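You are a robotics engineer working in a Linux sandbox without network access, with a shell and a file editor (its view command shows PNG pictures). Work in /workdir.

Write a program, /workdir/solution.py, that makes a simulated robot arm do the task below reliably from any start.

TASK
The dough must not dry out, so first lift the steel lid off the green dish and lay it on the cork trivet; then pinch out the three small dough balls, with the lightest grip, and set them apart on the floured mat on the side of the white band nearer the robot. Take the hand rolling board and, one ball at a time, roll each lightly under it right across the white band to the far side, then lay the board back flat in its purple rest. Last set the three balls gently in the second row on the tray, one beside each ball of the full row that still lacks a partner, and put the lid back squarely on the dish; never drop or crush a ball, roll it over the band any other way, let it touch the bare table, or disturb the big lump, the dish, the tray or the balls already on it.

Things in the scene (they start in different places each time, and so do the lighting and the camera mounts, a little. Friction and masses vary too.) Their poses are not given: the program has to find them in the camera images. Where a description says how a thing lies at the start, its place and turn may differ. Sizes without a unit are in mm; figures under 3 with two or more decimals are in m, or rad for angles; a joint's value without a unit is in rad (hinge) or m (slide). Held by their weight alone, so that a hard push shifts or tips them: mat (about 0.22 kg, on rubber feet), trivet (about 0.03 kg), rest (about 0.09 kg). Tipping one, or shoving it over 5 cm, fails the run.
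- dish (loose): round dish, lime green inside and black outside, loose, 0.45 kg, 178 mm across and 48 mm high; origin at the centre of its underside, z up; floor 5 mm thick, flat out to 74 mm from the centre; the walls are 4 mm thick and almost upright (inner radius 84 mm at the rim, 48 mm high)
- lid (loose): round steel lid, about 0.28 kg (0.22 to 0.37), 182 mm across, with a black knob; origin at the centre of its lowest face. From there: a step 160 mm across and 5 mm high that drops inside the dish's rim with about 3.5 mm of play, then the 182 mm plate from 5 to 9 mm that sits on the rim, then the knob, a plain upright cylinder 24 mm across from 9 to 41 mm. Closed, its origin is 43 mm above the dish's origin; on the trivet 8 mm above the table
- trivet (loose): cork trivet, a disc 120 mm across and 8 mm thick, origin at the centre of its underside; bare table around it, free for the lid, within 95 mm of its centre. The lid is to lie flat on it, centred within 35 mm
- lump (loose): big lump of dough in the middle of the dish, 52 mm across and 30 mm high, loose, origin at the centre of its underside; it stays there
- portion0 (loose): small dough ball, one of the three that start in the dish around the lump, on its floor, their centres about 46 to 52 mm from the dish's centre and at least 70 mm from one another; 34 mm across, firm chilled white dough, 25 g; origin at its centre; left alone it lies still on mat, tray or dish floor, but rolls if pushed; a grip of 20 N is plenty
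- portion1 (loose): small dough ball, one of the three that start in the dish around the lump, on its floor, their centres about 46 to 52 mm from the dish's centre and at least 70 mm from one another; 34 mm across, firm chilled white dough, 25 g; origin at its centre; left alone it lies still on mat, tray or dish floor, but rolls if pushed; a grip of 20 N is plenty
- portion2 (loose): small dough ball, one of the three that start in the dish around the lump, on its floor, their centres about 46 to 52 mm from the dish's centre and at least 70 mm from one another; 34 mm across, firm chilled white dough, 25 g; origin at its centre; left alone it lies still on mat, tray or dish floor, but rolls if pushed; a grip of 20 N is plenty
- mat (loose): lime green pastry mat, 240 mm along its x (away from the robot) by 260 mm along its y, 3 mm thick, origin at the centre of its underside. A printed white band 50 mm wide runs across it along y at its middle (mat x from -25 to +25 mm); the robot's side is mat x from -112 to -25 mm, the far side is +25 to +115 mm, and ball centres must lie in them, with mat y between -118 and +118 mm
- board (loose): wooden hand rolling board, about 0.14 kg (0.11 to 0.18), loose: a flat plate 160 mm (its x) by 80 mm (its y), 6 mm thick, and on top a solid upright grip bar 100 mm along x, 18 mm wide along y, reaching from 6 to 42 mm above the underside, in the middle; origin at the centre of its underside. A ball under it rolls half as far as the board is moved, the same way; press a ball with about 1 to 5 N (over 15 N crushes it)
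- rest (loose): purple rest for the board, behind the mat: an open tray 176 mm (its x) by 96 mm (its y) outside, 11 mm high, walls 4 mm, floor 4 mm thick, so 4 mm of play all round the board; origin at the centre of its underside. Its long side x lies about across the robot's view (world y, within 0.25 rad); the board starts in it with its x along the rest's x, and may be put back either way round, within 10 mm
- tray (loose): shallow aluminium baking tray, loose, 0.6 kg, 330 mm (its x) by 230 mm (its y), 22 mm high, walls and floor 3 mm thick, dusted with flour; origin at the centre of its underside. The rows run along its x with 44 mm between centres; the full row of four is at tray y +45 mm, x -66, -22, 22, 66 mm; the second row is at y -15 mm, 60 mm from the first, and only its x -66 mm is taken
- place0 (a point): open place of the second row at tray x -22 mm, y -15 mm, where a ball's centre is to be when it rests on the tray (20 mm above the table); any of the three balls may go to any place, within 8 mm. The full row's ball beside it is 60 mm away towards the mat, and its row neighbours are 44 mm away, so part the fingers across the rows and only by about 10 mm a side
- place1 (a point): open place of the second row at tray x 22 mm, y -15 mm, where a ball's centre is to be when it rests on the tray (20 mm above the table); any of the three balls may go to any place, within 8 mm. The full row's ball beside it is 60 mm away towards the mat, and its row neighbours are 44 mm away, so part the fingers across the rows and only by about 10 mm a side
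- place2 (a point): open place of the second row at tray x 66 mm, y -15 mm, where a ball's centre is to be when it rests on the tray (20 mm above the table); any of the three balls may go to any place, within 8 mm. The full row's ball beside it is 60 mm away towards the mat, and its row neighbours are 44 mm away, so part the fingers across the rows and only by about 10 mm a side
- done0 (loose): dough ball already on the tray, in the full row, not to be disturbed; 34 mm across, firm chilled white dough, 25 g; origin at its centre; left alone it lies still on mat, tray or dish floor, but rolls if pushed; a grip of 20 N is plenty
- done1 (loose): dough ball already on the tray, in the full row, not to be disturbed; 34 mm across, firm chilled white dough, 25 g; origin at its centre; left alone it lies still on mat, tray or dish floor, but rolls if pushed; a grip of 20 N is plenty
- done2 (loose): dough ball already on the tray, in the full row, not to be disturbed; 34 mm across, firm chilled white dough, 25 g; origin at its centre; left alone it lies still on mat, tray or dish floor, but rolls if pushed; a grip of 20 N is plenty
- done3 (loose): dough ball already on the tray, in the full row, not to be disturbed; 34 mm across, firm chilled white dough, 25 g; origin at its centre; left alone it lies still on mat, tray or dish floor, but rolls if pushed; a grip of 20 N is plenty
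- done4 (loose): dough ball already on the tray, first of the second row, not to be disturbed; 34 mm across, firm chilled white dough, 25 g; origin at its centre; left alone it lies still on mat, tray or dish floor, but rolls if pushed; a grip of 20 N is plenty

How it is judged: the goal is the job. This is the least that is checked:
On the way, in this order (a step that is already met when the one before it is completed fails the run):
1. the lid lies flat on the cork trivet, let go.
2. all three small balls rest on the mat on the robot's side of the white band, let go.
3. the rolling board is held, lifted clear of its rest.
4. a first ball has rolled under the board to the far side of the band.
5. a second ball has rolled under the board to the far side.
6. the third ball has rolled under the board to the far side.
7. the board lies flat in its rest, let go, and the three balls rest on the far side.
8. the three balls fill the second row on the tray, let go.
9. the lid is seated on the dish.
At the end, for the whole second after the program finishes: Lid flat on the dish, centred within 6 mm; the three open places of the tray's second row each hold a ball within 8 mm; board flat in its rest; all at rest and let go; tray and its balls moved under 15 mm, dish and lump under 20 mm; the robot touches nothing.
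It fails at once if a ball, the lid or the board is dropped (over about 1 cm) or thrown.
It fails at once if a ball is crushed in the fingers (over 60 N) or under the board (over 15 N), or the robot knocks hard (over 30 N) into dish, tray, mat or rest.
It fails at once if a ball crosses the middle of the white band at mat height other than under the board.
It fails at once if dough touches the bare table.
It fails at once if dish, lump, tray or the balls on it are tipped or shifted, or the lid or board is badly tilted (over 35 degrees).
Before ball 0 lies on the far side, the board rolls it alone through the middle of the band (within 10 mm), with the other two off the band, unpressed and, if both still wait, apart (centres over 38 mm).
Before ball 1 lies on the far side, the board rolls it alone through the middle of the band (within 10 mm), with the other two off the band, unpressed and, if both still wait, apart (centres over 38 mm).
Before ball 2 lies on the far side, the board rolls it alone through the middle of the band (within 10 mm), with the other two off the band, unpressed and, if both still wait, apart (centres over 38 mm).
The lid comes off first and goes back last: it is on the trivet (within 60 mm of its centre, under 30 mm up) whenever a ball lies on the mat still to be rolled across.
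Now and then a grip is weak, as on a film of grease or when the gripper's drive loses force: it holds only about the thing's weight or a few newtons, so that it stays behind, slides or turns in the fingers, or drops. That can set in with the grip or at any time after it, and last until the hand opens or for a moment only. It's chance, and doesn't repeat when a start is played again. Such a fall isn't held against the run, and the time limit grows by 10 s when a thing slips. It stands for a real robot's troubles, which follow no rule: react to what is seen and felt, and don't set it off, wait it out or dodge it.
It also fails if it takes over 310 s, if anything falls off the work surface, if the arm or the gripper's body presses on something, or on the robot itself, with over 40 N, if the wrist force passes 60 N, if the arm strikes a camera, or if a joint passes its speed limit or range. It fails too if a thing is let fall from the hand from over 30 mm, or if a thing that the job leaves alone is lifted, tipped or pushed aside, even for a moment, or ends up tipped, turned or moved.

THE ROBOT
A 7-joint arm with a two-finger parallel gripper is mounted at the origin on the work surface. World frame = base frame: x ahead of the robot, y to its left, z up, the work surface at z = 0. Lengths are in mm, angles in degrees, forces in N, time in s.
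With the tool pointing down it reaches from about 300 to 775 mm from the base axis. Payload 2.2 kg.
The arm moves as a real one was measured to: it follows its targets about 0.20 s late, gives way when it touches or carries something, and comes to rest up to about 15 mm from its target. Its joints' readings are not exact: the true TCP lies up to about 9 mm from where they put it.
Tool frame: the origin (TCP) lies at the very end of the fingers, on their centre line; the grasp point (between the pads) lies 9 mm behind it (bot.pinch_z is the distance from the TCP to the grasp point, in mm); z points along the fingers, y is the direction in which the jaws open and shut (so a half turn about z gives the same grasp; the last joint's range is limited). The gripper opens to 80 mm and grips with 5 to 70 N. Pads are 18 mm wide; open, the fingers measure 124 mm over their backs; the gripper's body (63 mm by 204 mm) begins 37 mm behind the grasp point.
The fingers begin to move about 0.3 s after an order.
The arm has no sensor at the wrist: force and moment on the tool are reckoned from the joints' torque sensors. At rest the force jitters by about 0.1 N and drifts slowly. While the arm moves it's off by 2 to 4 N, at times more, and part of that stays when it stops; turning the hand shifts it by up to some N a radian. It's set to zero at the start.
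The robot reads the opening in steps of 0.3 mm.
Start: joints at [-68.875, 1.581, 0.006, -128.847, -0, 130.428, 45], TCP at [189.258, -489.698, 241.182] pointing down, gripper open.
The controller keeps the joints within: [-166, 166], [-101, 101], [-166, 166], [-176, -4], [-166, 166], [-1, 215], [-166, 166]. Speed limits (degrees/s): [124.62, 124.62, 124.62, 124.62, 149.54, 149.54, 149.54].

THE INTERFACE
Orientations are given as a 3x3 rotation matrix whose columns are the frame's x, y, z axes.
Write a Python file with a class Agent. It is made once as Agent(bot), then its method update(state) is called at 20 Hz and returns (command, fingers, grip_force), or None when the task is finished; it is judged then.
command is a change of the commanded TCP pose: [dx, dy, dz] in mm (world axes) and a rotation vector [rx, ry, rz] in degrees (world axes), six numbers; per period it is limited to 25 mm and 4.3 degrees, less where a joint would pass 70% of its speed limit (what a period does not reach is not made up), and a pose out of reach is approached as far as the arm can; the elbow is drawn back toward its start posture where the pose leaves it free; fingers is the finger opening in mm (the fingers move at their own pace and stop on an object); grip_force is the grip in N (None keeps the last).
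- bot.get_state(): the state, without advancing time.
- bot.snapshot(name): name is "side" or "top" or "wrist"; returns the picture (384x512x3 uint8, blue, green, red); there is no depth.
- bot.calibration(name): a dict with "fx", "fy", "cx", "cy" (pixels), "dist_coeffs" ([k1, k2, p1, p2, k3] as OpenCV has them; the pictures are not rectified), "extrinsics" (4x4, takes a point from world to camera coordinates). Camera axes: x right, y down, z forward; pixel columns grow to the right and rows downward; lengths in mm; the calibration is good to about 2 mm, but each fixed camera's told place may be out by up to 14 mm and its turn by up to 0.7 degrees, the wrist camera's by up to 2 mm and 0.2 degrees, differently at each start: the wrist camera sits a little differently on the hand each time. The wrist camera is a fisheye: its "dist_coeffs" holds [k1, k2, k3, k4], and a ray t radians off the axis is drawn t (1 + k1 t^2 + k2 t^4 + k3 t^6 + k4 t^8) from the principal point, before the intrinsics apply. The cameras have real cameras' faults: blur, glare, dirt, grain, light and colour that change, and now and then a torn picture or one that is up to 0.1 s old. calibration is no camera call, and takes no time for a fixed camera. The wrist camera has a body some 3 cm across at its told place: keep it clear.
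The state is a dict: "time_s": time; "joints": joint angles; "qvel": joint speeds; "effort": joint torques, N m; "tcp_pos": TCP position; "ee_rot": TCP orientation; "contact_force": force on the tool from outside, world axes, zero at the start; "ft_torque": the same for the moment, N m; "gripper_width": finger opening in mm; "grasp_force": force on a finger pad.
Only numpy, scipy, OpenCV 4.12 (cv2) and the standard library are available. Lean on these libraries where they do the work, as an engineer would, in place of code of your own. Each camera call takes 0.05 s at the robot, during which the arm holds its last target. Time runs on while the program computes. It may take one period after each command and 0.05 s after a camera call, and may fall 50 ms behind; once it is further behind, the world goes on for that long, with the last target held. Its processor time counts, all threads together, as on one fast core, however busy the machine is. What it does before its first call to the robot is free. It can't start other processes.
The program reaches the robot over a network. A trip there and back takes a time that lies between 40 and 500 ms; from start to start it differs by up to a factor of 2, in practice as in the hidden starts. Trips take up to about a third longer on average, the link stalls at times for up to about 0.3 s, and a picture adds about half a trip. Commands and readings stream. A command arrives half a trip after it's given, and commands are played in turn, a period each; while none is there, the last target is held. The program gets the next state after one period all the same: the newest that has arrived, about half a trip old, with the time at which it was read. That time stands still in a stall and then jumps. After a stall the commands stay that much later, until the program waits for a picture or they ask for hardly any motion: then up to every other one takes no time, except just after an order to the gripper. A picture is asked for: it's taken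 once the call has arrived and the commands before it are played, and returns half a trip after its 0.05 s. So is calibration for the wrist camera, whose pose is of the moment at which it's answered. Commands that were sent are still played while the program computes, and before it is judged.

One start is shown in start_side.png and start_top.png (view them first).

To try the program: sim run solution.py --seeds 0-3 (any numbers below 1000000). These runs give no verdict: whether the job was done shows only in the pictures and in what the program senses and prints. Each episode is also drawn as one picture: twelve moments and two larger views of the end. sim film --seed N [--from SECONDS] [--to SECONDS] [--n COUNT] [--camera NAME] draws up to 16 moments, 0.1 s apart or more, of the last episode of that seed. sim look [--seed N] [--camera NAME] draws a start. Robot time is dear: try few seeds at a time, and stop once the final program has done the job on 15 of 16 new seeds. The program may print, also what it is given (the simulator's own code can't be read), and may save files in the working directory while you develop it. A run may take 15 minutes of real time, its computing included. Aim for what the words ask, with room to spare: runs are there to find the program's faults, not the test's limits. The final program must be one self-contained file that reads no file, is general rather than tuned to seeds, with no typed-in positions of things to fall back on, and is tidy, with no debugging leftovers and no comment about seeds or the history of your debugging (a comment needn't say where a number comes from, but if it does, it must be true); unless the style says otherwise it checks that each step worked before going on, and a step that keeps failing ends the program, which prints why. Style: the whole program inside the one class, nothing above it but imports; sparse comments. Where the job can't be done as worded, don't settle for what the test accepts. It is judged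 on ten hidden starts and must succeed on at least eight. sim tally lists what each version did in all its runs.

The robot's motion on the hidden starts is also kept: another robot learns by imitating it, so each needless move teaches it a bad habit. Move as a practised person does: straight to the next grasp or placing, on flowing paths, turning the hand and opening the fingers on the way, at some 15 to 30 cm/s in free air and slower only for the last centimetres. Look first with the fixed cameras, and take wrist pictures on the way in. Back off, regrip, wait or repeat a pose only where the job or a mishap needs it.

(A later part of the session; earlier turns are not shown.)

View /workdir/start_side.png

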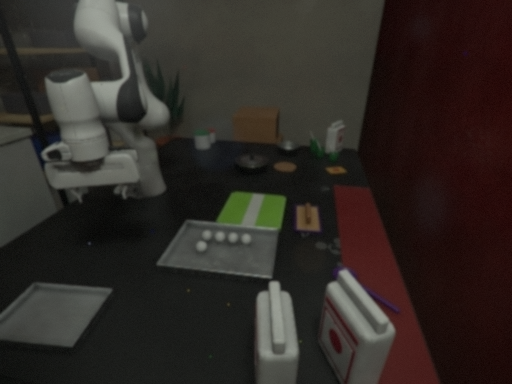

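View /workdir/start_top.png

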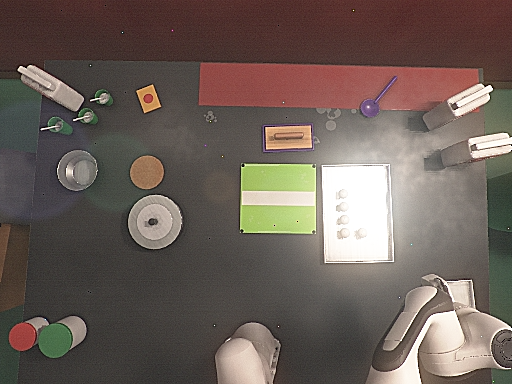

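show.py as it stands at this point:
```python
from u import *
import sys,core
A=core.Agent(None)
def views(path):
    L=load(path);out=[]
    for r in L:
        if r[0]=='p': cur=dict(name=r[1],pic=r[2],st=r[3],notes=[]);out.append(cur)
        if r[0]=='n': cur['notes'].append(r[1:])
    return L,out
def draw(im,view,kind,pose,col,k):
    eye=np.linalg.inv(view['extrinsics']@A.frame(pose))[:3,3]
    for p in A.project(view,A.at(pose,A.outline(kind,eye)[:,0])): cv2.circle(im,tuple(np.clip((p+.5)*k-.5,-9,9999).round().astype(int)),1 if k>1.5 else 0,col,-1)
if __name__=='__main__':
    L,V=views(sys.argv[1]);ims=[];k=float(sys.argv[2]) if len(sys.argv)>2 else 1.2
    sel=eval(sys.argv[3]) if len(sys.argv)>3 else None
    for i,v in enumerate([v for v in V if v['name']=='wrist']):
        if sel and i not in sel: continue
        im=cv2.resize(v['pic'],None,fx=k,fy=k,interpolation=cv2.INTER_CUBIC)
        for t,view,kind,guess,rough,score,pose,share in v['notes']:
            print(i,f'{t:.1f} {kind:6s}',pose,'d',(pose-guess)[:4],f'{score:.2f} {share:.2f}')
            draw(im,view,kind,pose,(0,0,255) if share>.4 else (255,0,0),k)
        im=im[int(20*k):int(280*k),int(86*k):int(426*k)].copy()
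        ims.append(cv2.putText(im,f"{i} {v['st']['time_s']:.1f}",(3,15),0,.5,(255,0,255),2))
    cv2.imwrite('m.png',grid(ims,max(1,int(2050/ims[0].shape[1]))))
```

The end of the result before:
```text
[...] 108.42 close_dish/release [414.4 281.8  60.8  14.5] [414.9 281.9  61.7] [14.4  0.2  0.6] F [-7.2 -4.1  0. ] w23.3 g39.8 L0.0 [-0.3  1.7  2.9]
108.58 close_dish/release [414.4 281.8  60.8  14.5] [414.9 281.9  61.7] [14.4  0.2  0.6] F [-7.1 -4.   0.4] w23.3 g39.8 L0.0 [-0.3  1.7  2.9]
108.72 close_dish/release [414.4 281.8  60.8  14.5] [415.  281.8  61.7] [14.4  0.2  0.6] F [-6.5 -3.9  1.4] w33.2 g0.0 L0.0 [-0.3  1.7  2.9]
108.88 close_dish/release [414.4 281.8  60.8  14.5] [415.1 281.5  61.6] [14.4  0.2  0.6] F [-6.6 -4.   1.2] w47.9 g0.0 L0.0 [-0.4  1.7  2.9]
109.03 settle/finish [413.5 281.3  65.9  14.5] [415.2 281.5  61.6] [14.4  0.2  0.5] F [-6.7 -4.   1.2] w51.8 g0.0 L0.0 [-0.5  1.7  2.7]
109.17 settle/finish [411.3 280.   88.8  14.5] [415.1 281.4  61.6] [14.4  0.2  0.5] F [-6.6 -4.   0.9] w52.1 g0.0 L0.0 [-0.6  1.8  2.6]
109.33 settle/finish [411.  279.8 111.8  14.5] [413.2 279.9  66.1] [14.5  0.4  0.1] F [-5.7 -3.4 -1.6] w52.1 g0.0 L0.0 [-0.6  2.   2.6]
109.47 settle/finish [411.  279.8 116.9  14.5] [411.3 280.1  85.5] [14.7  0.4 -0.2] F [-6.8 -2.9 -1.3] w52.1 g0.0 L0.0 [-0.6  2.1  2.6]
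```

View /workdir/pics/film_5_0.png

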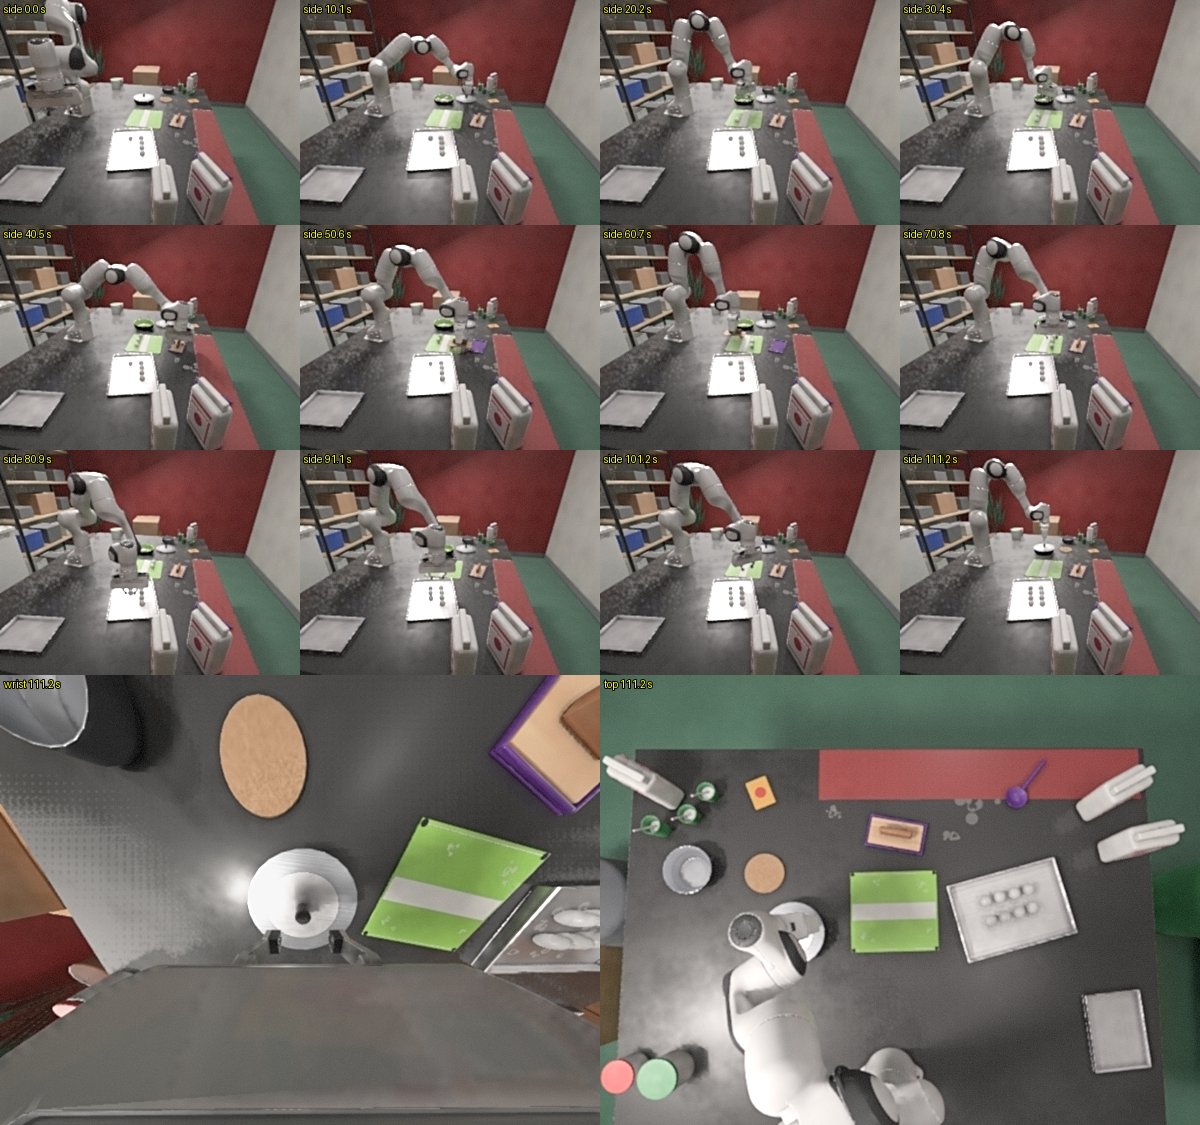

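```bash
cd /workdir; L=$(grep -o 'd/r[0-9]*.pkl' last.txt); python3 -c "
from show import *
L,V=views('$L');V=[v for v in V if v['name']=='wrist']
o=[]
for i,(x,y) in [(7,(130,120)),(10,(100,140)),(11,(200,150)),(14,(200,150)),(15,(200,150)),(5,(80,150))]:
    im=V[i]['pic'][y:y+110,x:x+110];o.append(cv2.resize(im,None,fx=3,fy=3,interpolation=cv2.INTER_CUBIC))
f=[cv2.cvtColor(np.clip((i[...,0].astype(float)-i[...,1])*3+230,0,255).astype('u1'),8) for i in o]
cv2.imwrite('m.png',grid(o+f,6))
print([(round((v['pic'][40:250,100:410].min(2)>250).mean(),2),int(np.median(v['pic'][40:250,100:410]))) for v in V])"
```

View /workdir/m.png

```text
[(np.float64(0.18), 205), (np.float64(0.02), 139), (np.float64(0.12), 199), (np.float64(0.36), 247), (np.float64(0.08), 164), (np.float64(0.23), 228), (np.float64(0.06), 163), (np.float64(0.1), 185), (np.float64(0.1), 171), (np.float64(0.12), 195), (np.float64(0.05), 171), (np.float64(0.14), 169), (np.float64(0.13), 171), (np.float64(0.31), 229), (np.float64(0.1), 170), (np.float64(0.1), 166), (np.float64(0.19), 174), (np.float64(0.32), 238), (np.float64(0.18), 202)]
```

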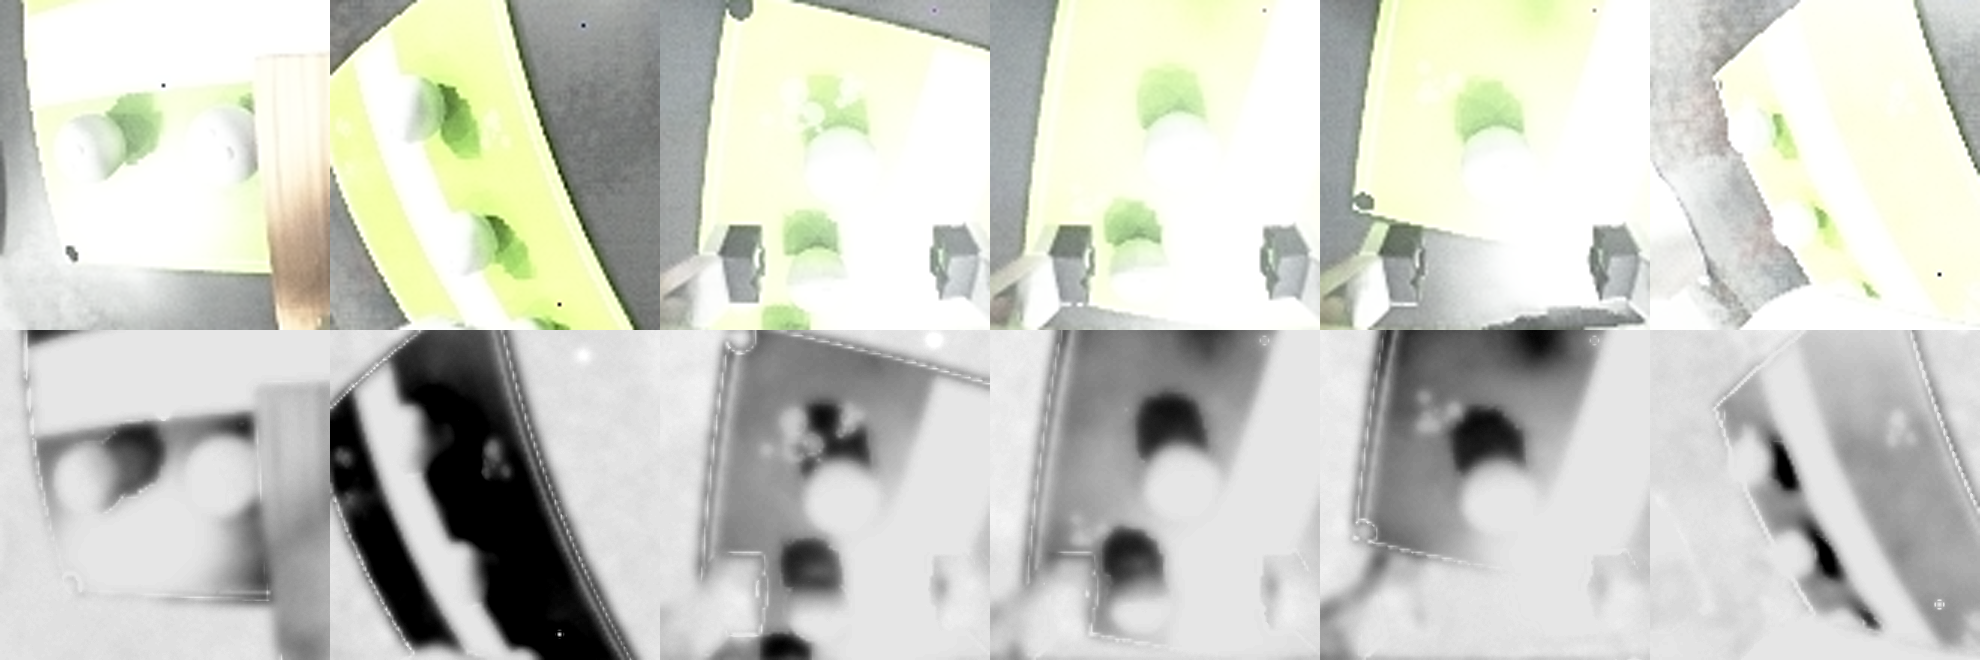

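```bash
cd /workdir; cat > rep.py <<'E'
from show import *
def replay(path,Ag=core.Agent):
    """yield (agent, view, rec) for each wrist picture"""
    L,V=views(path);a=Ag(None)
    c=[r for r in L if r[0]=='c' and r[1]=='wrist'][0]
    class B:
        def calibration(s,n):return [r for r in L if r[0]=='c' and r[1]==n][0][2]
    a.bot=B();a.state=c[3];a.wrist=a.camera('wrist');a.wrist['extrinsics']=a.wrist['extrinsics']@a.hand()
    for v in V:
        if v['name']=='wrist':
            a.state=v['st'];yield a,a.wrist_view(v['pic']),v
E
cat > t1.py <<'E'
from rep import *
import sys
o=[]
for i,(a,view,v) in enumerate(replay(sys.argv[1])):
    for n in v['notes']:
        if n[2]=='tray':
            out=[]
            for L,W,h in[(330,230,22),(336,236,22),(340,240,22),(330,230,26)]:
                a.SHAPES=dict(a.SHAPES,tray=((L,W),h,4));p,s=a.fit(view,'tray',n[6],[6,6,5,3,.6,.6]);out.append(f'{p[:4]} {s:.2f}')
            print(i,*out)
            if i in(2,13):o.append(cv2.resize(v['pic'][40:260,130+(i==2)*140:360+(i==2)*140],None,fx=4,fy=4,interpolation=cv2.INTER_CUBIC))
cv2.imwrite('m.png',grid(o,2))
E
python3 t1.py d/r16226112.pkl
```

View /workdir/m.png

```text
2 [ 486.9 -358.1    8.7  -73.6] 0.99 [ 486.3 -364.5    5.3  -73.6] 0.97 [ 486.  -368.8    3.   -73.7] 0.99 [ 486.9 -357.9    4.9  -73.6] 0.97
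11 [ 483.4 -363.    10.4  -74.3] 1.00 [ 481.4 -367.2    7.4  -74.3] 1.00 [ 479.9 -370.     5.3  -74.2] 1.00 [ 483.4 -363.     6.5  -74.3] 1.00
12 [ 482.8 -364.3   10.9  -73.7] 1.00 [ 480.7 -368.6    7.7  -73.7] 1.00 [ 479.3 -371.4    5.2  -73.7] 1.00 [ 482.8 -364.3    7.   -73.7] 1.00
13 [ 476.8 -366.9    9.1  -73.6] 1.00 [ 477.3 -366.8    5.9  -73.6] 1.00 [ 477.7 -366.8    3.8  -73.6] 1.00 [ 476.8 -366.9    5.1  -73.6] 1.00
14 [ 490.2 -360.6   10.1  -73.9] 1.00 [ 488.5 -366.4    7.1  -73.8] 1.00 [ 487.2 -370.4    4.8  -73.8] 1.00 [ 490.5 -360.4    6.4  -73.9] 1.00
15 [ 487.2 -358.8   10.3  -74.4] 0.91 [ 486.  -365.4    7.7  -74.1] 0.91 [ 484.9 -370.     5.7  -74. ] 0.91 [ 487.6 -358.     6.7  -74.2] 0.91
```

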